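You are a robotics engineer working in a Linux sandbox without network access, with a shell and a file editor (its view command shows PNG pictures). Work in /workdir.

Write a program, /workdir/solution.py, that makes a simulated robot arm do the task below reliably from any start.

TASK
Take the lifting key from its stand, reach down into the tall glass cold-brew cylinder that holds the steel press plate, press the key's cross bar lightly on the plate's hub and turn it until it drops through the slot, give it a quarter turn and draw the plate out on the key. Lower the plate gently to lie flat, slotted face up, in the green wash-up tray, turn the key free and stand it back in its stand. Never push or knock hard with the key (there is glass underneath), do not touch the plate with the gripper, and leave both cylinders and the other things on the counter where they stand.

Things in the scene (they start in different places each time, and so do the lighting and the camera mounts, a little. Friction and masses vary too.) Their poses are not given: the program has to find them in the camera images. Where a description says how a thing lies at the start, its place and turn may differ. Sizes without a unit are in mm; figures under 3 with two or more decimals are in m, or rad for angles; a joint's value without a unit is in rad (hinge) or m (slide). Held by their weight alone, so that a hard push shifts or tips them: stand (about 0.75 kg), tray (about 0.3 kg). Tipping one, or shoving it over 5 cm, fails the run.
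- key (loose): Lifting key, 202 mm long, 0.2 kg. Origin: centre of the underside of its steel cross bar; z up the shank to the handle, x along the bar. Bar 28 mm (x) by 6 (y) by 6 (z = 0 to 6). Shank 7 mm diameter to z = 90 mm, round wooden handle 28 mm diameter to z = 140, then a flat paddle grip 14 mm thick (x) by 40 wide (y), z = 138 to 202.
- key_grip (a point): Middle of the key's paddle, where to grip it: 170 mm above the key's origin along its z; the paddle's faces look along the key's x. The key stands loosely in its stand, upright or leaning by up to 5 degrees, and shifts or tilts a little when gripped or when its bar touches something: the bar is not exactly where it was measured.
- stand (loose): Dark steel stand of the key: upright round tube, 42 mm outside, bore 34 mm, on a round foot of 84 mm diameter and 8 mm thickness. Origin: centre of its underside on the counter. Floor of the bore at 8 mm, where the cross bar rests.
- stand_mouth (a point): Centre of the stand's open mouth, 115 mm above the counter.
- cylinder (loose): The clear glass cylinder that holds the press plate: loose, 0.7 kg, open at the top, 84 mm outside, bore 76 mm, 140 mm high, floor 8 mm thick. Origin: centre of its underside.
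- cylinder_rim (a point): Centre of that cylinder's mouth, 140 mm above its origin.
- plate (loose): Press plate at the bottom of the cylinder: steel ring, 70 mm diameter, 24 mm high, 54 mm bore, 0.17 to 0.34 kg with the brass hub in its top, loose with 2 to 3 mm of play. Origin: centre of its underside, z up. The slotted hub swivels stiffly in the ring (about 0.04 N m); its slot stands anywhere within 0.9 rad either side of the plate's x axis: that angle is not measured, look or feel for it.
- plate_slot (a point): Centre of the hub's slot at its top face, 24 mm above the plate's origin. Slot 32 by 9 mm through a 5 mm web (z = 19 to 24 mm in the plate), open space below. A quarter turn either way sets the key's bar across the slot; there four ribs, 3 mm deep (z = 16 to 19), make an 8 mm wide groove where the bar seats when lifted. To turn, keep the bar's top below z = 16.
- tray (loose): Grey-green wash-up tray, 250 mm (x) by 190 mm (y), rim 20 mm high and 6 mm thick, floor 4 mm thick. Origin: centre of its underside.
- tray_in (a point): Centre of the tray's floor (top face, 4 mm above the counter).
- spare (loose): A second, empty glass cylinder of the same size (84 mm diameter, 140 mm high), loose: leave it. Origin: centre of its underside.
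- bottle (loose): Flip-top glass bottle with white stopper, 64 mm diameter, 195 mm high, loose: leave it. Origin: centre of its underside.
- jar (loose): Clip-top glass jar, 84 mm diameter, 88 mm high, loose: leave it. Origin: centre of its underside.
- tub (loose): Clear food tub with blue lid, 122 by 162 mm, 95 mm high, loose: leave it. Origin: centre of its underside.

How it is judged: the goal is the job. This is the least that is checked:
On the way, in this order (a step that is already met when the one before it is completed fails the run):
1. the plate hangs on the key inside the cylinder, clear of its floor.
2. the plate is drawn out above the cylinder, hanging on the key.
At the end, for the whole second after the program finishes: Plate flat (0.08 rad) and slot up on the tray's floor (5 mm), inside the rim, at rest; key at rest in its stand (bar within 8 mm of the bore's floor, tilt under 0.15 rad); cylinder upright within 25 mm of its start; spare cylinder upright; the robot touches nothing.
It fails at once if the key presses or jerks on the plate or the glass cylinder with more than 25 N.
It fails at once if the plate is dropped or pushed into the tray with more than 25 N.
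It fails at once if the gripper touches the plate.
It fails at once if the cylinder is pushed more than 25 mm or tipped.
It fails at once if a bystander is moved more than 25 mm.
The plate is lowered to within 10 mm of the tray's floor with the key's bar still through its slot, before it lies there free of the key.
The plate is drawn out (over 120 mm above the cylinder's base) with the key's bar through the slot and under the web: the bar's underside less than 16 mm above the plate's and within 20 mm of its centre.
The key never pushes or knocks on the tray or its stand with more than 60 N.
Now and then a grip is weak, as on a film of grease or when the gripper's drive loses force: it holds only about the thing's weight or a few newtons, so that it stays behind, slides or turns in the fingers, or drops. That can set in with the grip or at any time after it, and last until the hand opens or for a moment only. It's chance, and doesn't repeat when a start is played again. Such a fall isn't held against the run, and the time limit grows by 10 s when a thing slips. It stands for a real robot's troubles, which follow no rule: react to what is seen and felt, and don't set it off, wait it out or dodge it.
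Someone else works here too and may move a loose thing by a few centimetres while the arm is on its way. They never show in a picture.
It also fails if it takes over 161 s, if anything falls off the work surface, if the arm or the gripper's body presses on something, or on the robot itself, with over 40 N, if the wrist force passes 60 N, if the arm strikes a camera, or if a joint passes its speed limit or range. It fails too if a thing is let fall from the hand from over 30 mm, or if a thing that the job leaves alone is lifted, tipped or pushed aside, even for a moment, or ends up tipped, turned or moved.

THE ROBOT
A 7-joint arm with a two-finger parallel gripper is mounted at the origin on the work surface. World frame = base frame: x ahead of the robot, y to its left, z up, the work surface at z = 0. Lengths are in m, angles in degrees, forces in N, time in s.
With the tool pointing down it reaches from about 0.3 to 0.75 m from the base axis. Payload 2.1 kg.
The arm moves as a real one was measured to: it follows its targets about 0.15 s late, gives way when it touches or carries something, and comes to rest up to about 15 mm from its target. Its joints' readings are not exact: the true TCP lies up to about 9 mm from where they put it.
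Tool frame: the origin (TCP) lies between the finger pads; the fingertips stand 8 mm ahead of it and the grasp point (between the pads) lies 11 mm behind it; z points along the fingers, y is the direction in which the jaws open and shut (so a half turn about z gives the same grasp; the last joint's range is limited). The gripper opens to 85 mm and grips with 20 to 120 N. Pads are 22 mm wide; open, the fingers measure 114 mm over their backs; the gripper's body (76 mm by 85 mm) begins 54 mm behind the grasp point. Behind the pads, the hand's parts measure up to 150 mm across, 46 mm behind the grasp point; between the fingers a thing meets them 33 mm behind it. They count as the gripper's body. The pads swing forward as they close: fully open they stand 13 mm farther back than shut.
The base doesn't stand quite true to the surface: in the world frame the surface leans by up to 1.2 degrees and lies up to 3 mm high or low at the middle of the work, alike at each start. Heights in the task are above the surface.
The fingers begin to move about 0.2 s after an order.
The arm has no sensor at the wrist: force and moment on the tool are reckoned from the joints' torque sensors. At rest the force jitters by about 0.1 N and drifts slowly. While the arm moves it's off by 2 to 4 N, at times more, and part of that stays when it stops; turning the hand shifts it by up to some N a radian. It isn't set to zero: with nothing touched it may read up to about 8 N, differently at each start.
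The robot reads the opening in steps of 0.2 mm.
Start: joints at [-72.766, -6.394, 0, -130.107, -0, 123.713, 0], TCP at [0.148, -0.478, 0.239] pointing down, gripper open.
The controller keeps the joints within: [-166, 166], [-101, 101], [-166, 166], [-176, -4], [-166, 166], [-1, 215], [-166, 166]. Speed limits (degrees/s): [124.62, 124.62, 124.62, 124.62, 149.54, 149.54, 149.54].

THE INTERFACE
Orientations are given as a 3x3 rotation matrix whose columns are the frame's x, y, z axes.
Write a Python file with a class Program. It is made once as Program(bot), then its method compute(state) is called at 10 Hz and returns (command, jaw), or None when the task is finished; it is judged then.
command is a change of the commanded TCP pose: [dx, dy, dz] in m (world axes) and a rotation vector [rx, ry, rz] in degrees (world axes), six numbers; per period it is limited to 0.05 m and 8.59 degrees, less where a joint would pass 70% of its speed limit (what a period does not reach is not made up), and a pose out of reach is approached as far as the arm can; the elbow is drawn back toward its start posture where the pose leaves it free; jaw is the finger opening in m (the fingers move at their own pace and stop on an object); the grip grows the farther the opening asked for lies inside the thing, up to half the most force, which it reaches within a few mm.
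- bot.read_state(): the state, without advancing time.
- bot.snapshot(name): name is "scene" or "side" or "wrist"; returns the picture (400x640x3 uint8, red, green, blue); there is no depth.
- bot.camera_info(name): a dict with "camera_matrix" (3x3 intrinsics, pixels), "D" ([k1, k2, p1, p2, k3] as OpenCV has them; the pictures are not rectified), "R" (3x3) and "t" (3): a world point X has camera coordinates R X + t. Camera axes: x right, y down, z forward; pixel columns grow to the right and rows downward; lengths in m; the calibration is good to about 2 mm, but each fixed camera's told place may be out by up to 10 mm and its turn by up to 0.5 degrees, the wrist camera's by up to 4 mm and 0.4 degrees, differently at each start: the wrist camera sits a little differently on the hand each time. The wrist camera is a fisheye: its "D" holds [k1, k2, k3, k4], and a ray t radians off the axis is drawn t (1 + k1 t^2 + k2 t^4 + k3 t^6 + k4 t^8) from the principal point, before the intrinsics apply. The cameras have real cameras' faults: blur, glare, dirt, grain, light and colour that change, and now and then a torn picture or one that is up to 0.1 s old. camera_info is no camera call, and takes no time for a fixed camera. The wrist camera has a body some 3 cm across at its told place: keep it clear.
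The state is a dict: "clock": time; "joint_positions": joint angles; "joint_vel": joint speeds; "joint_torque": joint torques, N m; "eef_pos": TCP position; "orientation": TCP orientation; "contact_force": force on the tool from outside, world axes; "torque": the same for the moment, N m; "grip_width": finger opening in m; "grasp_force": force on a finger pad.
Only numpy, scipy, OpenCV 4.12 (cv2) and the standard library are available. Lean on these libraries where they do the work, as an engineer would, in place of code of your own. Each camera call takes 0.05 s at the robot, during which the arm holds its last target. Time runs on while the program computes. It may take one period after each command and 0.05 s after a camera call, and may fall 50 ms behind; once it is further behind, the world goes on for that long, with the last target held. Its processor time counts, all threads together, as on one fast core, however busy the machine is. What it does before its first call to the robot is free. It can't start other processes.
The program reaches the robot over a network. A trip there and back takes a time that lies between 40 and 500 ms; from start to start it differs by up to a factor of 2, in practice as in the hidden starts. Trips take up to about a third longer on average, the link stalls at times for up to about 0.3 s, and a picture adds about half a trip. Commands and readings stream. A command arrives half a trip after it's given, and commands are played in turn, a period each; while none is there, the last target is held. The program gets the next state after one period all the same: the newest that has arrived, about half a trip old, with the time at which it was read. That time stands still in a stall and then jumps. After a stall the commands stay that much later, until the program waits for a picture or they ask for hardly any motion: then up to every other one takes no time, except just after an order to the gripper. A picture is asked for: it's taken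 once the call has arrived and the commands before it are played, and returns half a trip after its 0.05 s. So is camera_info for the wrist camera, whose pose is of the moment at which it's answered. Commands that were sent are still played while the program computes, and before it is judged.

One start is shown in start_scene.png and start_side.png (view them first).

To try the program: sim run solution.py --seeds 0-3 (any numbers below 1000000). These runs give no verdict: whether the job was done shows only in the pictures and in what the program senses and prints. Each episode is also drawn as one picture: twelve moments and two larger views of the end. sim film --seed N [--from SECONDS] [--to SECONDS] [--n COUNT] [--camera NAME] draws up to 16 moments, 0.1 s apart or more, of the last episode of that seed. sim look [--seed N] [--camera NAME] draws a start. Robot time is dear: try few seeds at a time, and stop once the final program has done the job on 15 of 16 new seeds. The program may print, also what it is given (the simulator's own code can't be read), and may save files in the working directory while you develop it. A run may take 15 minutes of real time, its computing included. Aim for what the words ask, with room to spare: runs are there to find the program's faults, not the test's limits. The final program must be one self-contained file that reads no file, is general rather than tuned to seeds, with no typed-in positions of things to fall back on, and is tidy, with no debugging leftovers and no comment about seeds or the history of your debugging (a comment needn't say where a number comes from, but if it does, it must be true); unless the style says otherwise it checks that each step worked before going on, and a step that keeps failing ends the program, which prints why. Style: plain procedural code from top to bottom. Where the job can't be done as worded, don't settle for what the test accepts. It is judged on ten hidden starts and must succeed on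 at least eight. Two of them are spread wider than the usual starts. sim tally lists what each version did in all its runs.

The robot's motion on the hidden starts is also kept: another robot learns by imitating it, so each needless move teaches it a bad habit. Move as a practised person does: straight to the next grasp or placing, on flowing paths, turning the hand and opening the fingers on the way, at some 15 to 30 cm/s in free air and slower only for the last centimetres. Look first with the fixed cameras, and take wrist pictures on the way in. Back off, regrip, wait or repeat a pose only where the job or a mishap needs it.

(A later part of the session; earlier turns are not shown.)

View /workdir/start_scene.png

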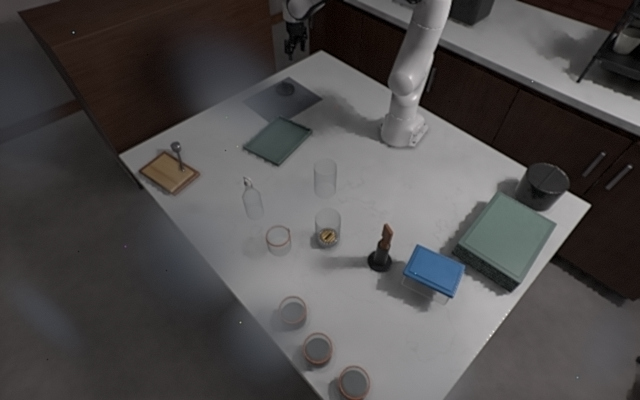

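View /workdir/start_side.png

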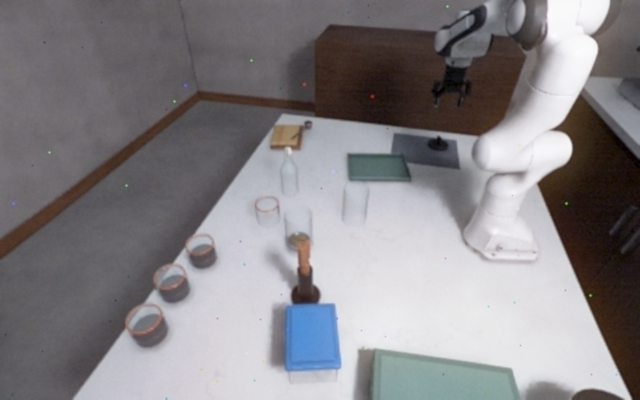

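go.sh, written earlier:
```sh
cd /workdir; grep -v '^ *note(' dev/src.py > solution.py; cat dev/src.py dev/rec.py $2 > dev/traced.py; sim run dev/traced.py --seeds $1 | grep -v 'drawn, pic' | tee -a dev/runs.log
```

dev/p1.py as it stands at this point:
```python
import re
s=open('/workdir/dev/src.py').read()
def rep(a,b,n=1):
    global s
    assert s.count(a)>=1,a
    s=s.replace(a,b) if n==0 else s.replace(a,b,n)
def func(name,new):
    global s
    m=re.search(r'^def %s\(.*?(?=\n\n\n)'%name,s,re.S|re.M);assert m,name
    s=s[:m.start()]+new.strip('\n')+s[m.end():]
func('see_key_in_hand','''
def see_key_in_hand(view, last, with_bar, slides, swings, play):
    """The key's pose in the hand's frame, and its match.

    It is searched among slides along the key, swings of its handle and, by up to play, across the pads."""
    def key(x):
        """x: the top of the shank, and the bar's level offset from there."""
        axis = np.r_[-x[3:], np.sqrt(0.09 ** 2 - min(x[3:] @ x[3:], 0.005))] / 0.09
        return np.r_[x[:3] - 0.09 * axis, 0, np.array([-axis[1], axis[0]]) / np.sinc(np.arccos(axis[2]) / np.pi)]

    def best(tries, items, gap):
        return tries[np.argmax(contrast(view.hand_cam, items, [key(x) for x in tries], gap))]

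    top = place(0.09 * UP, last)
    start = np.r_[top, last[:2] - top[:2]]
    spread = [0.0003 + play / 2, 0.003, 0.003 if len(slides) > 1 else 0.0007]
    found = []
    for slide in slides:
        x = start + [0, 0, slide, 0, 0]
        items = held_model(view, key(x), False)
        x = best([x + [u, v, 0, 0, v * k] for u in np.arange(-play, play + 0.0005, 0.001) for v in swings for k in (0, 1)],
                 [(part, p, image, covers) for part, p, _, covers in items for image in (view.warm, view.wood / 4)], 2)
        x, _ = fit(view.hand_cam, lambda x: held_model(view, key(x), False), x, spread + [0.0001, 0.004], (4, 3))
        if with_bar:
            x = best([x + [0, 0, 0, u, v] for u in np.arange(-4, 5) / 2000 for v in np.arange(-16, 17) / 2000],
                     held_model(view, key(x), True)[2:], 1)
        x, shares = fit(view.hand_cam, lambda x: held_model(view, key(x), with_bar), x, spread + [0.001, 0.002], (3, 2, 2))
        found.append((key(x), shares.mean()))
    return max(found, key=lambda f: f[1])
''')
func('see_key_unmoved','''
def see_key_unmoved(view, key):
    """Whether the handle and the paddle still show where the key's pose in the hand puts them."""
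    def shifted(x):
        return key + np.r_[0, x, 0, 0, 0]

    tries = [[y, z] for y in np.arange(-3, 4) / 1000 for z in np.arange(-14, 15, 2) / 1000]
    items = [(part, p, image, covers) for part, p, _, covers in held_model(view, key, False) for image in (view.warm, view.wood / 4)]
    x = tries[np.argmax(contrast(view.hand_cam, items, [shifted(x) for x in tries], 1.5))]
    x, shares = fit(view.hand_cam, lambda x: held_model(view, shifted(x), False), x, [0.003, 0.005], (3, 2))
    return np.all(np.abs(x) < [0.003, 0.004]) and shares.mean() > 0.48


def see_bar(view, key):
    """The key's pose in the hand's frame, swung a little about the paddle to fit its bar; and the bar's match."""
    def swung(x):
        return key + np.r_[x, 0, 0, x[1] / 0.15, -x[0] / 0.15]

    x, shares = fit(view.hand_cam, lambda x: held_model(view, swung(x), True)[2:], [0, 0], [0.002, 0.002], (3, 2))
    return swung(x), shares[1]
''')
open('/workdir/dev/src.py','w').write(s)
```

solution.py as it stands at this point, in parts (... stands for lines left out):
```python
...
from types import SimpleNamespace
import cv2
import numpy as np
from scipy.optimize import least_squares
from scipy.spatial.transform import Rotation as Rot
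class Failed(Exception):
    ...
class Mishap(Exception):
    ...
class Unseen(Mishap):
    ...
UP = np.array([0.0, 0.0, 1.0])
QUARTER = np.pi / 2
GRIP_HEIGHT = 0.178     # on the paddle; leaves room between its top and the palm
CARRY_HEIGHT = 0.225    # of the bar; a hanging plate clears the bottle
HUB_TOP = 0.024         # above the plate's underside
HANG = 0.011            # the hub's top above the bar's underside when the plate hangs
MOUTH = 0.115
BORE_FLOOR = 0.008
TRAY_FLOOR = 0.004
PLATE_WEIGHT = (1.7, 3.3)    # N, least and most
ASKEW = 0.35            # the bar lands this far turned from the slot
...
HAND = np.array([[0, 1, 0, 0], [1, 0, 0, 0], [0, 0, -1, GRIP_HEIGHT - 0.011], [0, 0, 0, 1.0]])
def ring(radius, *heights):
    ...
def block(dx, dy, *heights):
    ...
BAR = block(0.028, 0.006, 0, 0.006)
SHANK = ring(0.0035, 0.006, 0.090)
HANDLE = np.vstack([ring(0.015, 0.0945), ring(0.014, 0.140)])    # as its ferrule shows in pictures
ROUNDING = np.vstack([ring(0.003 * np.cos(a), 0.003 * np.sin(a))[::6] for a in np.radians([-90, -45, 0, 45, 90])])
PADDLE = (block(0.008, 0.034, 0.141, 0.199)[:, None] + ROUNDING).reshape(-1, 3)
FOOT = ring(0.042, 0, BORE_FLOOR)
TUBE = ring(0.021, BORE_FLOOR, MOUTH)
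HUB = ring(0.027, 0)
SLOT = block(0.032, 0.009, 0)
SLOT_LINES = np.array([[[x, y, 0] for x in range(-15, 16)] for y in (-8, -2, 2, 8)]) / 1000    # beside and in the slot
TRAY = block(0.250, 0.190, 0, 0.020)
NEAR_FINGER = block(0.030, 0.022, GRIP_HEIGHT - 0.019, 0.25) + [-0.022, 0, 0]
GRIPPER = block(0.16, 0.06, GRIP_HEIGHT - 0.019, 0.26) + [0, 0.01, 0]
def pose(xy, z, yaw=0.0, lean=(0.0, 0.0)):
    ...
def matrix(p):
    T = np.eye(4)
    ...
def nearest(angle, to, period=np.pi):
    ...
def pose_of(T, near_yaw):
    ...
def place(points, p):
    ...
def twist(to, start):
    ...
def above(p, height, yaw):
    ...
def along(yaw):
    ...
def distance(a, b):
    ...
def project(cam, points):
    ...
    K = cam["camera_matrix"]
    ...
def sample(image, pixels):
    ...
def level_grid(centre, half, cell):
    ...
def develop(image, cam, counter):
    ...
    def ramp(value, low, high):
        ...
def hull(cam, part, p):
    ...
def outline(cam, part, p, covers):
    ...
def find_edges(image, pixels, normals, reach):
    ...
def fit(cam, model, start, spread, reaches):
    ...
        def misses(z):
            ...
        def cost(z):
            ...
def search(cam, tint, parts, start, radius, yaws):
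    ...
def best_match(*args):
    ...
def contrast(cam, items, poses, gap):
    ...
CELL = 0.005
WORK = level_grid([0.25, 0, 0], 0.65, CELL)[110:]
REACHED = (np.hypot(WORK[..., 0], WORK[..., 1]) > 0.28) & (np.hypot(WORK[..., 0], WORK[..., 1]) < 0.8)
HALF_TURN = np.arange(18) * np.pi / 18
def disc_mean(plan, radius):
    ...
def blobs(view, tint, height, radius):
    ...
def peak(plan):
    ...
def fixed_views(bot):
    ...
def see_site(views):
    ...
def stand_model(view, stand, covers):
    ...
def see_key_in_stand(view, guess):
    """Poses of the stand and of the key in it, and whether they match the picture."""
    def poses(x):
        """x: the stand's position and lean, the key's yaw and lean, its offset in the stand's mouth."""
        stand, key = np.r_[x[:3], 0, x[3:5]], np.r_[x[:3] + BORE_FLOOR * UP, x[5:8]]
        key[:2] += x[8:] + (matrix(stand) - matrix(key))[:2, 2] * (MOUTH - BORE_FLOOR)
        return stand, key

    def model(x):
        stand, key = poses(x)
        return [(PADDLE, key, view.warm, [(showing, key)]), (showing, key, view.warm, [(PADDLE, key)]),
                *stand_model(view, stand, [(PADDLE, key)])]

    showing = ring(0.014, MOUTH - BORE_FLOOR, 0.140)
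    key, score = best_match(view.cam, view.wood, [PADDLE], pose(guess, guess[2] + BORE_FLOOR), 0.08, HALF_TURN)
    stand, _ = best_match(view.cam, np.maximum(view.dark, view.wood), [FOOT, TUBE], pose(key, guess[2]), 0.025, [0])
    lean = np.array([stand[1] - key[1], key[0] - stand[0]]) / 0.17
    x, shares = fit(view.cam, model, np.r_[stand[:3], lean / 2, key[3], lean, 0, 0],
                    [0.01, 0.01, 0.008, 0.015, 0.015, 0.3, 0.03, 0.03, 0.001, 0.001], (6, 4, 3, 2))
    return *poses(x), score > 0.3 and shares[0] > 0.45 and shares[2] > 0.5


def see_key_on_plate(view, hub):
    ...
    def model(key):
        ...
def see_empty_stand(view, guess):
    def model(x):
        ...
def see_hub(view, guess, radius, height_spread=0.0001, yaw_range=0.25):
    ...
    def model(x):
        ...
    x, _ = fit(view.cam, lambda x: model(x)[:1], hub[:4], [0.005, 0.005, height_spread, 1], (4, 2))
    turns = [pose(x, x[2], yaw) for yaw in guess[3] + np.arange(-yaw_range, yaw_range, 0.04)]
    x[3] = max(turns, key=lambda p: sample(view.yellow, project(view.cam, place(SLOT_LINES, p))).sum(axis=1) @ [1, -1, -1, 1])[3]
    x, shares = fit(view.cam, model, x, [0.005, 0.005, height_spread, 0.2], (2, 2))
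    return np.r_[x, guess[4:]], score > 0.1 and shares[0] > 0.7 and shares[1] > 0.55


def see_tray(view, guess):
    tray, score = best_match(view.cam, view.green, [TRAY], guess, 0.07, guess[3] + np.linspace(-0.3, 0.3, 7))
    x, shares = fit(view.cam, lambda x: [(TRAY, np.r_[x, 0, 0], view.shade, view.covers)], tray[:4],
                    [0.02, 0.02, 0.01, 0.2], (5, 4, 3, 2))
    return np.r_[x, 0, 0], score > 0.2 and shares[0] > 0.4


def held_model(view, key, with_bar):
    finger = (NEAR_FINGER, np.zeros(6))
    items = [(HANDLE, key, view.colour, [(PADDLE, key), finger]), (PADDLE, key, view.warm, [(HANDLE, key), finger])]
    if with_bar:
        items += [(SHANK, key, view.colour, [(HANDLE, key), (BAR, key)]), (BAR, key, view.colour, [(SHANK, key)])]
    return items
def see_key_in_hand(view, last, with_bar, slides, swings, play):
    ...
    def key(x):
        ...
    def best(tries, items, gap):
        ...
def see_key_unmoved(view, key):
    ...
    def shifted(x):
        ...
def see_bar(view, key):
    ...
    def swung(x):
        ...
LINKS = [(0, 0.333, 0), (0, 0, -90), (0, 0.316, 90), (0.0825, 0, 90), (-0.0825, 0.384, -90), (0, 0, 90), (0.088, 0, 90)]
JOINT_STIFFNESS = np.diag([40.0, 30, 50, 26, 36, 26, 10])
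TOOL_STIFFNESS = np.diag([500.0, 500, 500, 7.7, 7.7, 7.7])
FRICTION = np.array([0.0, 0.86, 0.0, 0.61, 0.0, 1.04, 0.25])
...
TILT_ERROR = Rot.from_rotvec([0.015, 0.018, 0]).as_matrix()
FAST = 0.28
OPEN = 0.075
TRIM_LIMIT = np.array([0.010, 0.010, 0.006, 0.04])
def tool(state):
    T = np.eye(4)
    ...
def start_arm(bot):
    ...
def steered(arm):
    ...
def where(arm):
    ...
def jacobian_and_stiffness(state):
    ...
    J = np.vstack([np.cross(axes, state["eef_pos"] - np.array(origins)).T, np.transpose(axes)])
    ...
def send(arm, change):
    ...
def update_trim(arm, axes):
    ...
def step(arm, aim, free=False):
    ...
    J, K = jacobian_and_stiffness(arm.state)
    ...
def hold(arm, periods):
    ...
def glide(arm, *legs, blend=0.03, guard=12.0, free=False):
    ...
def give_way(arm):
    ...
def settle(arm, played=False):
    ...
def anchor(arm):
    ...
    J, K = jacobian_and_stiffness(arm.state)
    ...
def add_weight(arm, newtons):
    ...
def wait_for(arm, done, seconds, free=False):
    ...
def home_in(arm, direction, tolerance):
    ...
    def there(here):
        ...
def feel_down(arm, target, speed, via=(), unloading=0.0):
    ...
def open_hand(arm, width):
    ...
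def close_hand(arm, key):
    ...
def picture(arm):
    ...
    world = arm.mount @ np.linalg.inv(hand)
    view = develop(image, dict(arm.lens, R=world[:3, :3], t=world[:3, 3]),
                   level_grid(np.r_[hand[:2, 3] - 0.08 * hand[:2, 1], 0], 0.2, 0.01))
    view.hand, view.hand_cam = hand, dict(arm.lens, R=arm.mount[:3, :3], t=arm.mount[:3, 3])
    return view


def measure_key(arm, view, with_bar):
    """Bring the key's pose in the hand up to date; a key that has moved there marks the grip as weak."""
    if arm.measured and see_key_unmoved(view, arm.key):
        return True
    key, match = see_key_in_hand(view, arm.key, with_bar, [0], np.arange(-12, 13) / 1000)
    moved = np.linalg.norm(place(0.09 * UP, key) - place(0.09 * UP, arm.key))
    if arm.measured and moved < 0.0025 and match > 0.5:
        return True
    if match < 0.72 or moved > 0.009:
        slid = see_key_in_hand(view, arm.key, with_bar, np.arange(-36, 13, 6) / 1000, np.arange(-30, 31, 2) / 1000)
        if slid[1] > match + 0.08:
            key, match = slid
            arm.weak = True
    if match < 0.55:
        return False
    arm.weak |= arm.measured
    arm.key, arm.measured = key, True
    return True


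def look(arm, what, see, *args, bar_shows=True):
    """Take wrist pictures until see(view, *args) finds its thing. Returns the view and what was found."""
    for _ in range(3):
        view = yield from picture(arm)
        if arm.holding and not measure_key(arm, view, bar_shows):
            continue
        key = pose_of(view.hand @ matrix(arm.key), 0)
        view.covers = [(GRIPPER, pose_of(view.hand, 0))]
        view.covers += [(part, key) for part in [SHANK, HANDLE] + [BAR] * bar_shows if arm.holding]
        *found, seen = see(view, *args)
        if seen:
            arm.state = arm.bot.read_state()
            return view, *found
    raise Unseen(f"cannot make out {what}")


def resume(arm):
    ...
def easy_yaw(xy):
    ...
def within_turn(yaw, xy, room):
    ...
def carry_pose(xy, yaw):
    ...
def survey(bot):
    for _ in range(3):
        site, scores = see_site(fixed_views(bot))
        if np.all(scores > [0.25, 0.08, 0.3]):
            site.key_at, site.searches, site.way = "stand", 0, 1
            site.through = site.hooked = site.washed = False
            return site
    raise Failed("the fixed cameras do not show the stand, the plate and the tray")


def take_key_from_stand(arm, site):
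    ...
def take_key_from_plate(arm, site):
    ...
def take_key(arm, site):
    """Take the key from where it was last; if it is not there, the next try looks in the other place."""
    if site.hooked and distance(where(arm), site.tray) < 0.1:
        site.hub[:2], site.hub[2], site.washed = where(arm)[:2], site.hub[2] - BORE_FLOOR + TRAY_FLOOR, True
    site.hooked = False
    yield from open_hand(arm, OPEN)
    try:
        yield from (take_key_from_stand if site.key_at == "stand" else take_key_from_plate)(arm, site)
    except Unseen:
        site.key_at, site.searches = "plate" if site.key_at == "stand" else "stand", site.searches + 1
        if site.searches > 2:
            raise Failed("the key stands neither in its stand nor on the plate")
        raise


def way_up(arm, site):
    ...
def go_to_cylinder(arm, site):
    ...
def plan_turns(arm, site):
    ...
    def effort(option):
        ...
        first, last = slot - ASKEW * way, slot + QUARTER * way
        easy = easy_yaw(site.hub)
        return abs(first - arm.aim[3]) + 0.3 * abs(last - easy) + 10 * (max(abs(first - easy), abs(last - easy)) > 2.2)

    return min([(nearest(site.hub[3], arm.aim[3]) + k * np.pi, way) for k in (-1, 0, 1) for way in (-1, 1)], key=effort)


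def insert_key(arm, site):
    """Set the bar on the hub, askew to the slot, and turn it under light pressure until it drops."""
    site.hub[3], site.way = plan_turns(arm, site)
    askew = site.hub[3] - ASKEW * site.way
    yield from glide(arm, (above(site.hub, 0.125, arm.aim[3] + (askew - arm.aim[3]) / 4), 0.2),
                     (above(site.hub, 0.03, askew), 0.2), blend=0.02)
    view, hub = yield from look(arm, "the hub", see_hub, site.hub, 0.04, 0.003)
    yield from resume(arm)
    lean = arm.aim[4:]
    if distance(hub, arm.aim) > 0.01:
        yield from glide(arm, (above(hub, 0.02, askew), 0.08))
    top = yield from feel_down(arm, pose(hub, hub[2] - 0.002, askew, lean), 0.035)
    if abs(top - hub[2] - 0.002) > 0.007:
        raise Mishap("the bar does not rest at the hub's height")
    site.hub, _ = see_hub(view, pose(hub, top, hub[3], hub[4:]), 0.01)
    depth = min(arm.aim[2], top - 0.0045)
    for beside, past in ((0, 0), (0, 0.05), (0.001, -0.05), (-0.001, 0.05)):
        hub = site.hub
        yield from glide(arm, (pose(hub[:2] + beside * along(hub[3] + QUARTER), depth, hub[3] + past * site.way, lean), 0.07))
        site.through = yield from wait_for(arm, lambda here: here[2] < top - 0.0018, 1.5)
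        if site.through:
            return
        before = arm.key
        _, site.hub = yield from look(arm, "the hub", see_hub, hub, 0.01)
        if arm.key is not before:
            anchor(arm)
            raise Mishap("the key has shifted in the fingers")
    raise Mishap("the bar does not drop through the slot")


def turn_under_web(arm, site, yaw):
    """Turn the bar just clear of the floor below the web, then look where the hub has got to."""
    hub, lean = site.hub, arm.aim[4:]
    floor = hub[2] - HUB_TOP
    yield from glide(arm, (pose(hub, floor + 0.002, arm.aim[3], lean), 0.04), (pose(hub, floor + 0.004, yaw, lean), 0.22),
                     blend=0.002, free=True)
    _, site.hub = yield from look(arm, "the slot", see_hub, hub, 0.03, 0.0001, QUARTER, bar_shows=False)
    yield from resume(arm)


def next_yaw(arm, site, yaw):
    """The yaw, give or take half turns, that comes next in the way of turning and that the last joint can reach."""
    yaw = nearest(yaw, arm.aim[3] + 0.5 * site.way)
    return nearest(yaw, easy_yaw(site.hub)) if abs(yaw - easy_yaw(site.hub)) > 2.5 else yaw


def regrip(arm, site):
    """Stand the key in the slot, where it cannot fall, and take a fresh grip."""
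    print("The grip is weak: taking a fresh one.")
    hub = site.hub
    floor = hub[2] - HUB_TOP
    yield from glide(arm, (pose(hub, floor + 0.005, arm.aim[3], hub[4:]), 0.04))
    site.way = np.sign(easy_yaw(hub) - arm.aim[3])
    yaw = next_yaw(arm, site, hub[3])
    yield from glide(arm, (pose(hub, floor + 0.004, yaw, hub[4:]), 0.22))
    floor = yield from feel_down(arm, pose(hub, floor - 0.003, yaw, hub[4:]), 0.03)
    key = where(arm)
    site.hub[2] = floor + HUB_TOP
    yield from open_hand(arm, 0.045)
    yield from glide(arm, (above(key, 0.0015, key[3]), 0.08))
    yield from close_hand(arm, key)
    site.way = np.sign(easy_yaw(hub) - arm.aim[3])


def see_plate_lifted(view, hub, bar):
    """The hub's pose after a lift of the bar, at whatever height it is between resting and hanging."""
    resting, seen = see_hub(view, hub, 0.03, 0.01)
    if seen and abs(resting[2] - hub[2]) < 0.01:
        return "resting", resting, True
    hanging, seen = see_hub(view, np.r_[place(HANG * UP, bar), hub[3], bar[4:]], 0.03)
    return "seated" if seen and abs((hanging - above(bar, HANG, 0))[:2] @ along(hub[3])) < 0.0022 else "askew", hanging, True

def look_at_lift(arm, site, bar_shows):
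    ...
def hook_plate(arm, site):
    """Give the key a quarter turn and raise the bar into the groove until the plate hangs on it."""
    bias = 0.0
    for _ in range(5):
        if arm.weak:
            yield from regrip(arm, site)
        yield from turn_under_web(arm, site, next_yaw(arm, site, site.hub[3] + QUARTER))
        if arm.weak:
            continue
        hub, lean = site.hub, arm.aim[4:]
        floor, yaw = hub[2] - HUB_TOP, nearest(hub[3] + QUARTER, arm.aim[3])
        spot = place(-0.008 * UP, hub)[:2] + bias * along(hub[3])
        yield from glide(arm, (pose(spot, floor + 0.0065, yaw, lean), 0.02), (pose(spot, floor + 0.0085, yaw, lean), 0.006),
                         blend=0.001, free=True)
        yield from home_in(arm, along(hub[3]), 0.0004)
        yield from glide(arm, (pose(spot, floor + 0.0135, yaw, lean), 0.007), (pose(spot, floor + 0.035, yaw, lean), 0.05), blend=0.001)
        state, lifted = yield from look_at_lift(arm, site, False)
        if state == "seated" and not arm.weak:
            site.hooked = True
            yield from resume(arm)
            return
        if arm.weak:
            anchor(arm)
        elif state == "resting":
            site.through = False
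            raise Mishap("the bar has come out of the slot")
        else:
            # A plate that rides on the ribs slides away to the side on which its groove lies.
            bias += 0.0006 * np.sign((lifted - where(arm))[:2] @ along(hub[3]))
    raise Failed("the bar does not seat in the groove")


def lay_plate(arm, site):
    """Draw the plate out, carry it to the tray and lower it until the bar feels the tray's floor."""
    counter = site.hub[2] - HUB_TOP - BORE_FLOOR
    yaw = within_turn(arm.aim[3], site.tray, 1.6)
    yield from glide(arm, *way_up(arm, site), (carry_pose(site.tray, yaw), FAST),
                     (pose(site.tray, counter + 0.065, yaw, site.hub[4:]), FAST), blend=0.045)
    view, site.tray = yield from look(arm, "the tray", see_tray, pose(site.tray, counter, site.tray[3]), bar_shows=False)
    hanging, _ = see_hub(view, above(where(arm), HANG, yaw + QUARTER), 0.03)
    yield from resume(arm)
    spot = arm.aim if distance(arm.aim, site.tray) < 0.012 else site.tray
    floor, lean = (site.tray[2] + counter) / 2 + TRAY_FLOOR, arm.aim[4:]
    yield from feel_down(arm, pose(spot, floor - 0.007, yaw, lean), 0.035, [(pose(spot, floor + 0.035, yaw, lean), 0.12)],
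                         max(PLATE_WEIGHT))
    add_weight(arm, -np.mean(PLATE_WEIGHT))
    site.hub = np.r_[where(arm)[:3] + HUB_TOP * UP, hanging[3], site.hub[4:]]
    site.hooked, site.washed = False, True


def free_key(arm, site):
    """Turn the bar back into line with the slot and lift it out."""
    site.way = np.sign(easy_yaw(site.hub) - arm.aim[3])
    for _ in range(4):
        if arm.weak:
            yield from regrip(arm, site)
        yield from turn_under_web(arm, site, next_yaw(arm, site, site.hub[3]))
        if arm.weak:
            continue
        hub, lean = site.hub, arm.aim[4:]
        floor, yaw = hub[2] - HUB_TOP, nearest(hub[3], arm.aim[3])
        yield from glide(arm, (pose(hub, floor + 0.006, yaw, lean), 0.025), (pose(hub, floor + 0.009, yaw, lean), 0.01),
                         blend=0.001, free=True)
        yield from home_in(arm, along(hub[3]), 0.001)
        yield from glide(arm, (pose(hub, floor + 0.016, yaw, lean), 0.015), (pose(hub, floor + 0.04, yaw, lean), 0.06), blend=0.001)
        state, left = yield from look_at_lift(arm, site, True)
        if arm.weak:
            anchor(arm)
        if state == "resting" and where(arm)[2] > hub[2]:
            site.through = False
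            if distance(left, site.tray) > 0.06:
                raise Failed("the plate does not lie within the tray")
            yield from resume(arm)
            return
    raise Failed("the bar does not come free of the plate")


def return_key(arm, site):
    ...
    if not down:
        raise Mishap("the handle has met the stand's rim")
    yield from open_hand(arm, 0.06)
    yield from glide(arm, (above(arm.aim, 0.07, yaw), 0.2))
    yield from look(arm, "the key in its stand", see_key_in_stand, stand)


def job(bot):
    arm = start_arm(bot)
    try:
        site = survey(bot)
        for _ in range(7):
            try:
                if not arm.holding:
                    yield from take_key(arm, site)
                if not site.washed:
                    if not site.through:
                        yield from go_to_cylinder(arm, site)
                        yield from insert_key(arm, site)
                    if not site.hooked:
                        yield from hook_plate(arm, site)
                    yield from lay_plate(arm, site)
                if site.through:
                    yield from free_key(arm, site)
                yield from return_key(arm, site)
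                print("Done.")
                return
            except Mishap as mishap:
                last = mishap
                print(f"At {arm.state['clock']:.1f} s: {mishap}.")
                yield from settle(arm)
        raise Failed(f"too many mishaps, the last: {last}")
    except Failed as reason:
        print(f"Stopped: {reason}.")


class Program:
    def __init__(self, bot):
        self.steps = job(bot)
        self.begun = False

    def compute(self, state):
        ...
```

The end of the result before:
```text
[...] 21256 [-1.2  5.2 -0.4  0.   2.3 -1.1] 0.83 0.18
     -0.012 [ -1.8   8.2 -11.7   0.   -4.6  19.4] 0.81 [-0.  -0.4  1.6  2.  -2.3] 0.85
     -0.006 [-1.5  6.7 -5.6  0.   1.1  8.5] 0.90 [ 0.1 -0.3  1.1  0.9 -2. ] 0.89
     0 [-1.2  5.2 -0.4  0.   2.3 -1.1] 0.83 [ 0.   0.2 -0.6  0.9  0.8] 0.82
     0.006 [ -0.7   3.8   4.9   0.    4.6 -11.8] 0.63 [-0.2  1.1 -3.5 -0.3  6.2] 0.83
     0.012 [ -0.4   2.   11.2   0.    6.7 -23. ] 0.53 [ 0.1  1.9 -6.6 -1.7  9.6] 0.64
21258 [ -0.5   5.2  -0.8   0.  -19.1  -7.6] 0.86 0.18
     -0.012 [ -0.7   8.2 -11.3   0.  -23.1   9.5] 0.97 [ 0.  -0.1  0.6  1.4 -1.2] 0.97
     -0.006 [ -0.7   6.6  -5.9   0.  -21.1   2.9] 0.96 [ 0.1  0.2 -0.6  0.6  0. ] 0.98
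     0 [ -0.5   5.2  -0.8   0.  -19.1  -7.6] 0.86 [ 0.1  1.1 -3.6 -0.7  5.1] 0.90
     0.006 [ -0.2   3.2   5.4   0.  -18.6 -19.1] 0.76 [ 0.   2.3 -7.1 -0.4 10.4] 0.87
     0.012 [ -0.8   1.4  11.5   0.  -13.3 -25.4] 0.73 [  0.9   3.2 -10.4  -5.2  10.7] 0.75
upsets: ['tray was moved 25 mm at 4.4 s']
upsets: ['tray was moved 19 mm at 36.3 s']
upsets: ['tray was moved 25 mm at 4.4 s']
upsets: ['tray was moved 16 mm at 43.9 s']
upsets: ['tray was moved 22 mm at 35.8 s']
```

```bash
cd /workdir && cat > dev/ed.py <<'E'
import re
s=open('/workdir/dev/src.py').read()
def rep(a,b,n=1):
    global s
    assert s.count(a)>=1,a
    s=s.replace(a,b) if n==0 else s.replace(a,b,n)
def func(name,new):
    global s
    m=re.search(r'^def %s\(.*?(?=\n\n\n)'%name,s,re.S|re.M);assert m,name
    s=s[:m.start()]+new.strip('\n')+s[m.end():]
def save(): open('/workdir/dev/src.py','w').write(s)
E
cat > dev/p2.py <<'E'
exec(open('/workdir/dev/ed.py').read())
func('measure_key','''
def measure_key(arm, view, with_bar):
    """Bring the key's pose in the hand up to date; a key that has moved there marks the grip as weak."""
    unmoved = arm.measured and see_key_unmoved(view, arm.key)
    if unmoved and not with_bar:
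        return True
    if unmoved:
        key, match = see_bar(view, arm.key)
        note(arm, "bar", key - arm.key, match)
        if match > 0.7:
            arm.key = key
            return True
    play = 0 if arm.measured else 0.005
    key, match = see_key_in_hand(view, arm.key, with_bar, [0], np.arange(-12, 13) / 1000, play)
    note(arm, "in hand", key, match)
    if unmoved and match < 0.72:
        return True
    slid = False
    if match < 0.72 or (arm.measured and not unmoved):
        other, other_match = see_key_in_hand(view, arm.key, with_bar, np.arange(-36, 13, 6) / 1000, np.arange(-30, 31, 2) / 1000, play)
        note(arm, "slid?", other, other_match)
        slid = other_match > match + 0.08 or arm.measured
        if slid:
            key, match = other, other_match
    if match < 0.55:
        return False
    moved = np.linalg.norm(key[:3] - arm.key[:3]) > 0.004
    arm.weak |= moved and (slid or arm.measured)
    if moved or with_bar or not arm.measured:
        arm.key, arm.measured = key, True
    return True
''')
rep("score > 0.3 and shares[0] > 0.45 and shares[2] > 0.5","score > 0.3 and shares[:2].max() > 0.4 and shares[2] > 0.5")
func('see_tray','''
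def see_tray(view, guess):
    """The tray's pose, taken to stand at the guess's height, and whether it matches the picture."""
    tray, score = best_match(view.cam, view.green, [TRAY], guess, 0.07, guess[3] + np.linspace(-0.3, 0.3, 7))
    x, shares = fit(view.cam, lambda x: [(TRAY, np.r_[x, 0, 0], view.shade, view.covers)], tray[:4],
                    [0.02, 0.02, 0.001, 0.2], (5, 4, 3, 2))
    return pose(x, guess[2], x[3]), score > 0.2 and shares[0] > 0.3
''')
func('insert_key','''
def insert_key(arm, site):
    """Set the bar on the hub, askew to the slot, and turn it under light pressure until it drops."""
    site.hub[3], site.way = plan_turns(arm, site)
    askew = site.hub[3] - ASKEW * site.way
    # Stop a little to the side away from the camera, where the bar leaves the slot uncovered.
    legs = [(above(site.hub, 0.038, askew) + pose(0.004 * along(askew + QUARTER), 0), 0.2)]
    if arm.aim[2] > site.hub[2] + 0.125:
        legs.insert(0, (above(site.hub, 0.125, arm.aim[3] + (askew - arm.aim[3]) / 4), 0.2))
    yield from glide(arm, *legs, blend=0.02)
    view, site.hub = yield from look(arm, "the hub", see_hub, site.hub, 0.04, 0.003, 0.6)
    yield from resume(arm)
    hub, lean = site.hub, arm.aim[4:]
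    askew = hub[3] - ASKEW * site.way
    top = yield from feel_down(arm, pose(hub, hub[2] - 0.001, askew, lean), 0.035, [(pose(hub, hub[2] + 0.018, askew, lean), 0.07)])
    if abs(top - hub[2] - 0.003) > 0.007:
        raise Mishap("the bar does not rest at the hub's height")
    site.hub = hub = see_hub(view, pose(hub, top, hub[3], hub[4:]), 0.01)[0]
    in_line = pose(hub, min(arm.aim[2], top - 0.0045), hub[3], lean)
    circling = [(pose(place(np.r_[0.003 * np.cos(a), 0.002 * np.sin(a), 0], in_line), in_line[2], hub[3], lean), 0.012)
                for a in np.arange(8) * np.pi / 4]
    for legs in ([(in_line, 0.07)], circling + [(in_line, 0.012)]):
        yield from glide(arm, *legs, blend=0.001)
        site.through = yield from wait_for(arm, lambda here: here[2] < top - 0.0018, 1.2)
        note(arm, "dropped", site.through, where(arm) - arm.aim, arm.state["contact_force"][2] - arm.calm)
        if site.through:
            return
    raise Mishap("the bar does not drop through the slot")


def lower_through_slot(arm, site):
    """After a lift that did not do, go back down as far as the slot and make sure that the bar is still in it."""
    hub = site.hub
    if arm.aim[2] > hub[2] - 0.004:
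        yield from glide(arm, (pose(hub, hub[2] - 0.0065, arm.aim[3], arm.aim[4:]), 0.04))
        site.through = yield from wait_for(arm, lambda here: here[2] < hub[2] - 0.003, 1.0)
        if not site.through:
            raise Mishap("the bar has come out of the slot")
''')
func('regrip','''
def regrip(arm, site):
    """Stand the key in the slot, with the bar along it so that it cannot fall, and take a fresh grip."""
    print("The grip is weak: taking a fresh one.")
    hub = site.hub
    floor = yield from feel_down(arm, pose(hub, min(arm.aim[2], hub[2] - HUB_TOP + 0.002), arm.aim[3], hub[4:]), 0.03)
    site.way = np.sign(easy_yaw(hub) - arm.aim[3])
    yaw = next_yaw(arm, site, hub[3])
    yield from glide(arm, (pose(hub, floor + 0.003, arm.aim[3], hub[4:]), 0.04), (pose(hub, floor + 0.003, yaw, hub[4:]), 0.22),
                     blend=0.002)
    floor = yield from feel_down(arm, pose(hub, floor - 0.004, yaw, hub[4:]), 0.03)
    if floor > hub[2] - HUB_TOP / 2:
        site.through = False
        raise Mishap("the bar has come out of the slot")
    key = where(arm)
    yield from open_hand(arm, 0.045)
    yield from glide(arm, (above(key, 0.0015, key[3]), 0.08))
    yield from close_hand(arm, key)
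    site.hub[2] = floor + HUB_TOP
    site.way = np.sign(easy_yaw(hub) - arm.aim[3])
''')
rep('''    for _ in range(5):
        if arm.weak:''','''    for _ in range(5):
        yield from lower_through_slot(arm, site)
        if arm.weak:''')
rep('''    for _ in range(4):
        if arm.weak:''','''    for _ in range(4):
        yield from lower_through_slot(arm, site)
        if arm.weak:''')
rep("floor, lean = (site.tray[2] + counter) / 2 + TRAY_FLOOR, arm.aim[4:]","floor, lean = counter + TRAY_FLOOR, arm.aim[4:]")
func('job','''
def job(bot):
    arm = start_arm(bot)
    try:
        site = survey(bot)
        for mishaps in range(8):
            try:
                if mishaps:
                    yield from settle(arm)
                if not arm.holding:
                    yield from take_key(arm, site)
                if not site.washed:
                    if not site.through:
                        if distance(arm.aim, site.hub) > 0.02 or arm.aim[2] > site.hub[2] + 0.06:
                            yield from go_to_cylinder(arm, site)
                        yield from insert_key(arm, site)
                    if not site.hooked:
                        yield from hook_plate(arm, site)
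                    yield from lay_plate(arm, site)
                if site.through:
                    yield from free_key(arm, site)
                yield from return_key(arm, site)
                print("Done.")
                return
            except Mishap as mishap:
                print(f"At {arm.state['clock']:.1f} s: {mishap}.")
        raise Failed("too many mishaps")
    except Failed as reason:
        print(f"Stopped: {reason}.")
''')
save()
E
python3 dev/p2.py
```

```bash
cd /workdir && cat > dev/p3.py <<'E'
exec(open('/workdir/dev/ed.py').read())
rep('''    view, site.hub = yield from look(arm, "the hub", see_hub, site.hub, 0.04, 0.003, 0.6)
''','''    site.sighted = False
    view, site.hub = yield from look(arm, "the hub", see_hub, site.hub, 0.04, 0.003)
    site.sighted = True
''')
rep("if distance(arm.aim, site.hub) > 0.02 or arm.aim[2] > site.hub[2] + 0.06:","if not site.sighted:")
rep("site.through = site.hooked = site.washed = False","site.sighted = site.through = site.hooked = site.washed = False")
rep("    site.hooked = False\n    yield from open_hand","    site.sighted = site.through = site.hooked = False\n    yield from open_hand")
rep('''    floor = yield from feel_down(arm, pose(hub, floor - 0.004, yaw, hub[4:]), 0.03)
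    if floor > hub[2] - HUB_TOP / 2:
        site.through = False
        raise Mishap("the bar has come out of the slot")
    key = where(arm)
''','''    yield from feel_down(arm, pose(hub, floor - 0.004, yaw, hub[4:]), 0.03)
    measure_key(arm, (yield from picture(arm)), False)
    key = where(arm)
    if key[2] > hub[2] - HUB_TOP / 3:
        anchor(arm)
        site.through = False
        raise Mishap("the bar has come out of the slot")
''')
rep("site.hub[2] = floor + HUB_TOP\n    site.way","site.hub[2] = key[2] + HUB_TOP\n    site.way")
save()
E
python3 dev/p3.py && bash dev/go.sh 8,10,11,12
```

```text
seed 8: ran (64.49 s, 3.79 s of it while the program computed)
  peaks (forces smoothed over 0.04 s; joint_speed as a share of its limit): {'wrist_N': 6.02, 'joint_speed': 0.44}; upsets: ['tray was moved 16 mm at 40.3 s']
  printed:
    /workdir/data/r_405.pkl
    9.2 the key in its stand [533.9 286.2  -2.2   0.   10.  -10.5] [ 532.8  284.2    5.8 2542.1   -5.2   -6.2] True err [  7.4   6.2  -4.2 -20.5  23.  -18.3]
    12.4 grip [ -1.   -3.3   0.9   1.6 -18.8  23.8] 0.013 48.841
    15.8 in hand [-0.8  7.3  0.1  0.  43.1 14.3] 0.941
    15.8 the hub [  449.9   170.7    21.1 -1369.8    10.    -10.5] True err [ -3.2   4.7   3.3  -7.1  -9.3 -16.2]
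    18.8 bar [-0.8 -0.4  0.   0.  -2.4  5.6] 0.964
    18.8 the hub [  449.    168.3    25.8 -1356.3    10.    -10.5] True err [ 0.3  0.8 -2.   0.7 -0.4  8. ]
    20.7 feel [-0.3  1.4  2.6 -2.3  1.8 -1.3] 4.45
    23.4 dropped False [ 2.9 -0.7  4.5 -0.6 -1.6  0.1] 3.893
    25.1 dropped True [-6.5 -1.   2.5  0.6 -5.1  6.7] 0.855
    28.7 the slot [  444.    165.3    27.4 -1323.4    10.    -10.5] True err [-3.2 -1.   0.4  1.5 -9.4 17.8]
    28.8 miss along/across 1.491 -1.878 91.839
    30.8 homed [ 2.2  0.9 -0.6  0.9  1.7 -4.7]
    33.3 the plate seated [  441.6   164.1    49.3 -1359.5     2.7     5.9] True err [-0.6 -1.5 -0.1  0.1  2.5 -9.6]
    33.5 in key frame [ 1.8 -0.8 11.   0.   0.   0. ]
    38.5 the tray [ 406.5 -313.1   -4.6 2918.8    0.     0. ] True err [ -1.4   3.8  -3.6  10.1   2.6 -11.5]
    38.7 hanging [  -2.3    0.5   11.  1545.6    0.     0. ]
    41.4 feel [ 1.7 -1.7  3.2 -0.4  1.3  4. ] 4.159
    42.3 feel [ 1.7 -1.6  7.2 -1.   2.1  3.4] 6.365
    45.6 the slot [  409.4  -310.     19.6 -1359.5    10.    -10.5] True err [ 3.8  2.7 -1.6 -9.1 24.3 -6.8]
    45.8 miss along/across -2.456 -2.112 -0.727
    47.5 homed [ 1.5 -0.7  0.1  1.1 -0.9 -3. ]
    49.6 bar [-0.3  0.1  0.   0.   0.8  1.8] 1.0
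    49.6 the plate resting [  408.2  -310.2    18.8 -1351.9    10.    -10.5] True err [-0.3  2.4  2.2 -0.7  1.8 -7.8]
    55.0 bar [  1.6   0.2   0.    0.    1.1 -10.8] 0.786
    55.0 the stand [540.7 280.   -0.8   0.   12.8 -25.6] True err [ -7.8  -8.5  -5.3   4.3 -24.2  -4.1]
    57.3 mouth True [  0.5  -1.    2.5 -11.6  -0.3   6. ] -0.344
    59.8 floor True [ 0.7 -0.7  5.4  0.9 -6.9  2.3] 2.385
    62.6 the key in its stand [539.5 281.1  -0.7   0.   -4.4 -24.5] [542.3 277.5   7.3 478.2 -42.5 -62.4] True err [ 5.3 -1.9  4.4 26.6 -8.  -6.5]
    Done.
seed 10: ran (62.93 s, 4.27 s of it while the program computed)
  peaks (forces smoothed over 0.04 s; joint_speed as a share of its limit): {'wrist_N': 11.62, 'joint_speed': 0.43}
  printed:
    /workdir/data/r_406.pkl
    9.5 the key in its stand [513.2 170.5  -5.    0.    7.  -22.8] [510.4 166.9   3.  190.4 -25.9  -6. ] True err [ 0.4  3.1 -3.  -7.  17.1  0.3]
    12.4 grip [-2.8 -1.3  0.5 -0.6 -4.3  8.3] 0.013 58.017
    15.8 in hand [ 3.4  7.6 -0.2  0.  24.4 -0.6] 0.757
    15.8 the hub [502.1   2.9  19.5 335.    7.  -22.8] True err [ -7.2  13.6   0.7  -4.6 -15.2   0.1]
    21.2 bar [ 0.6  0.4  0.   0.   2.9 -4.1] 0.964
    21.2 the hub [  499.4    -5.2    21.4 -2762.6     7.    -22.8] True err [ -1.    0.2  -1.5   5.1 -15.3   8.8]
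    23.1 feel [ 0.4  1.9  4.8 -8.6  8.6 -3.7] 5.699
    24.5 dropped True [   1.3   -0.     2.1 -153.1   12.    -6.9] 0.08
    28.0 the slot [  502.7     0.1    25.2 -2815.3     7.    -22.8] True err [ 1.5  2.   1.8  4.  20.8 -3.1]
    28.1 miss along/across -2.174 -1.509 -93.91
    29.7 homed [ 0.4 -1.6 -1.2 -1.5 -0.3 -2.9]
    32.2 the plate seated [  499.8     0.6    47.1 -2826.7    12.6   -17.9] True err [ -2.    1.4  -0.2 -10.5   0.2  -0.8]
    32.3 in key frame [ 0.5 -1.1 11.   0.   0.   0. ]
    36.4 the tray [ 387.6 -177.3   -6.8 3030.5    0.     0. ] True err [ -7.2  -1.6  -0.5  12.4  -9.5 -14.3]
    36.6 hanging [  -1.9   -0.9   11.  1569.8    0.     0. ]
    39.3 feel [ 3.7 -2.1  3.5 -0.8 -5.  10.1] 6.525
    40.1 feel [ 3.7 -2.   7.4 -0.5 -5.3  9.3] 11.079
    43.5 the slot [ 384.6 -178.9   17.6  360.1    7.   -22.8] True err [-2.5  1.3 -3.7  0.6 -4.1 19.3]
    43.7 miss along/across -4.238 0.688 181.86
    46.9 homed [ 0.4  1.7  1.4 -0.5 12.9 -5.4]
    49.0 bar [-0.2 -0.1  0.   0.  -0.9  1.2] 1.0
    49.0 the plate resting [ 383.1 -177.7   17.3  255.2    7.   -22.8] True err [ 0.2  0.6  0.1 -2.1 17.5 -7.6]
    53.4 bar [ 0.8  0.5  0.   0.   3.3 -5.5] 0.679
    53.4 in hand [ 1.1  8.7 -0.1  0.  31.2 -7.2] 0.886
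    53.4 the stand [516.7 163.6  -3.5   0.    6.8 -14.6] True err [-8.6 -1.1 -4.  -9.3 -6.8  0.1]
    55.6 mouth True [ 0.4 -0.7  3.5 -7.1 -2.3  6.7] -0.554
    58.0 floor True [ 0.4 -0.1  6.7  5.6 -0.8  6.1] -0.427
    60.8 the key in its stand [516.9 164.3  -3.3   0.  -11.9 -12.9] [519.1 162.4   4.7 341.9 -35.3 -38.8] True err [ 4.6 -1.8  4.5  1.3 -9.9 -5.1]
    Done.
seed 11: ran (66.98 s, 4.04 s of it while the program computed)
  peaks (forces smoothed over 0.04 s; joint_speed as a share of its limit): {'wrist_N': 5.78, 'joint_speed': 0.47}
  printed:
    /workdir/data/r_408.pkl
    9.7 the key in its stand [459.8 355.2  -3.5   0.    6.4  -6.9] [ 460.1  353.4    4.5 2872.6  -11.9   -6.8] False err [  5.9   7.   -4.   -5.8  27.5 -12.5]
    11.4 the key in its stand [458.5 353.   -2.8   0.   -7.   -0.9] [ 459.9  352.7    5.2 2865.   -14.9   -7.6] True err [  7.2   5.9  -4.4  -4.   23.6 -15.2]
    14.1 grip [ -7.8  -6.7   1.6  -9.2 -16.8  19.4] 0.013 59.243
    17.7 in hand [-0.2 13.6 -2.3  0.  23.4 -2.7] 0.908
    17.7 the hub [  552.4   200.4    22.9 -1199.3    -7.     -0.9] True err [ -5.    8.2   1.2   1.9 -18.6 -13.4]
    20.5 bar [-0.4  0.9  0.   0.   5.8  3. ] 1.0
    20.5 the hub [  556.3   200.5    26.3 -1213.3    -7.     -0.9] True err [ 3.3  1.4 -3.7  1.3 -3.1  6.3]
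    22.4 feel [-0.4  0.7  3.7  0.2  1.7 -1. ] 4.467
    24.1 dropped True [ 1.  -0.7  2.5 58.2  1.2  1.9] 0.125
    27.7 the slot [  557.    190.9    29.  -1137.     -7.     -0.9] True err [-1.4 -1.1 -0.4 -1.8 -0.5  6.8]
    27.8 miss along/across 8.611 -0.823 94.315
    31.9 homed [ 0.2  0.8  0.3 -0.8  9.3  4.5]
    34.4 the plate seated [  556.8   192.2    50.1 -1178.9     4.4    13.3] True err [-1.   0.5 -0.9 -2.  15.   1.1]
    34.6 in key frame [-1.  -0.5 11.   0.   0.   0. ]
    40.0 the tray [ 350.8 -358.7   -3.   103.8    0.     0. ] True err [ -5.4   1.9  -0.2 -12.2  -9.4  -5.6]
    40.0 hanging [   0.4    1.4   11.  1536.2    0.     0. ]
    42.7 feel [ 2.2 -1.5 -0.8  5.7  3.9  4. ] 2.847
    43.6 feel [ 2.2 -1.6  3.   2.1  3.2  3.5] 7.854
    46.8 the slot [  347.5  -341.6    17.  -1190.8    -7.     -0.9] True err [-1.4  0.3 -1.8 -8.7  9.4  8.2]
    47.0 miss along/across -8.351 0.13 0.202
    49.2 homed [ 0.1 -0.8  0.1  0.3  0.4 -1.2]
    51.4 bar [ 0.1  0.3  0.   0.   2.3 -1. ] 1.0
    51.4 the plate resting [  346.7  -341.6    15.  -1187.4    -7.     -0.9] True err [-0.2  0.7  1.9  0.3  0.4 -4.6]
    57.3 bar [ 0.4 -0.   0.   0.  -0.3 -2.7] 0.75
    57.3 the stand [474.2 353.8  -2.7   0.    7.3 -27.7] True err [-8.5  2.2 -5.9 -6.8 -1.9  2.1]
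    59.6 mouth True [ 0.  -1.7  2.2 -3.4 -2.7  6.8] -2.348
    62.2 floor True [ 1.3 -1.3  3.6 -2.  -7.6  0.7] 0.976
    65.2 the key in its stand [475.8 355.1  -3.5   0.   -3.4 -25.9] [478.4 351.6   4.5 542.2 -41.  -62.5] True err [  6.7  -1.7   4.6  12.5 -11.6 -10.4]
    Done.
seed 12: ran (58.63 s, 2.23 s of it while the program computed)
  peaks (forces smoothed over 0.04 s; joint_speed as a share of its limit): {'wrist_N': 6.85, 'joint_speed': 0.41}
  printed:
    /workdir/data/r_415.pkl
    7.6 the key in its stand [494.9 216.3  -1.    0.   16.8 -22.8] [494.4 213.6   7.  486.3   0.6 -19.6] True err [-0.1  3.5 -3.1 -9.7 18.2  2.1]
    10.4 grip [-0.4 -1.7  0.1 -3.6 -5.2  7.7] 0.013 58.611
    13.7 in hand [ 0.2  2.3 -1.6  0.  -5.6  0.9] 0.818
    13.7 the hub [  631.2   107.3    26.9 -1062.9    16.8   -22.8] True err [ -2.7   2.3  -1.8   0.6 -28.6 -16.4]
    16.7 bar [ 0.1 -0.2  0.   0.  -1.2 -0.5] 0.966
    16.7 the hub [  631.2   107.7    28.4 -1070.3    16.8   -22.8] True err [ 0.6 -0.   0.1  2.8  1.5 12.2]
    18.4 feel [ 0.2 -0.1  8.5 -0.3 -1.  -1.3] 5.862
    21.0 dropped False [ 1.6  0.4  8.4 -2.8  2.3 -0.3] 2.975
    22.7 dropped True [ 0.5  1.3  0.2 -0.3  8.4  1.6] -2.478
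    25.9 the slot [  629.4   108.4    35.9 -1083.9    16.8   -22.8] True err [-0.  -0.5  0.   5.2 -1.4  1.7]
    26.1 miss along/across -2.327 1.043 89.232
    29.4 homed [ 0.3  1.2  0.3 -9.8 17.2  4.7]
    31.7 the plate seated [  627.2   108.     56.6 -1064.8    32.8    -1. ] True err [-2.2 -0.2 -1.3 -0.9 15.9  7.9]
    31.8 in key frame [ 0.2 -0.1 11.   0.   0.   0. ]
    35.8 the tray [ 506.1 -147.2    3.9  314.3    0.     0. ] True err [ -8.6  -6.4  -0.8  15.  -15.8  -5.4]
    36.0 hanging [  -0.4    0.1   11.  1593.9    0.     0. ]
    38.4 feel [ 2.5 -0.8  2.5 -0.5 -1.7  2.6] 5.724
    39.2 feel [ 2.5 -0.8  6.3 -0.8 -1.3  2.2] 10.57
    42.3 the slot [  507.7  -146.9    27.2 -1033.3    16.8   -22.8] True err [ 0.9  0.7 -3.7 -3.8  1.2 -2.8]
    42.5 miss along/across -0.725 -2.062 0.963
    43.5 homed [ 0.1  0.7 -0.4 -2.3  1.   1.4]
    45.5 bar [-0.1 -0.1  0.   0.  -0.9  0.8] 1.0
    45.5 the plate resting [  507.8  -147.3    23.8 -1040.8    16.8   -22.8] True err [-0.2  0.6  3.2 -2.8  3.8  5.9]
    50.0 bar [-0.3 -0.4  0.   0.  -2.9  1.8] 0.966
    50.0 the stand [495.4 216.8  -0.4   0.   15.5 -20.9] True err [-7.5 -1.3 -3.6  4.9  5.2 -0.3]
    52.1 mouth True [-2.6  3.2  2.4 -3.  10.6 12.6] -0.725
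    54.4 floor True [ 0.2 -0.1  4.9 -3.8 13.1 13. ] 0.352
    56.9 the key in its stand [494.4 216.1   0.3   0.   18.3 -15.4] [494.5 216.7   8.3 398.5  31.1  -3.8] True err [ 3.4 -0.3  3.9 19.1 -3.1 -1.4]
    Done.
4 run
```

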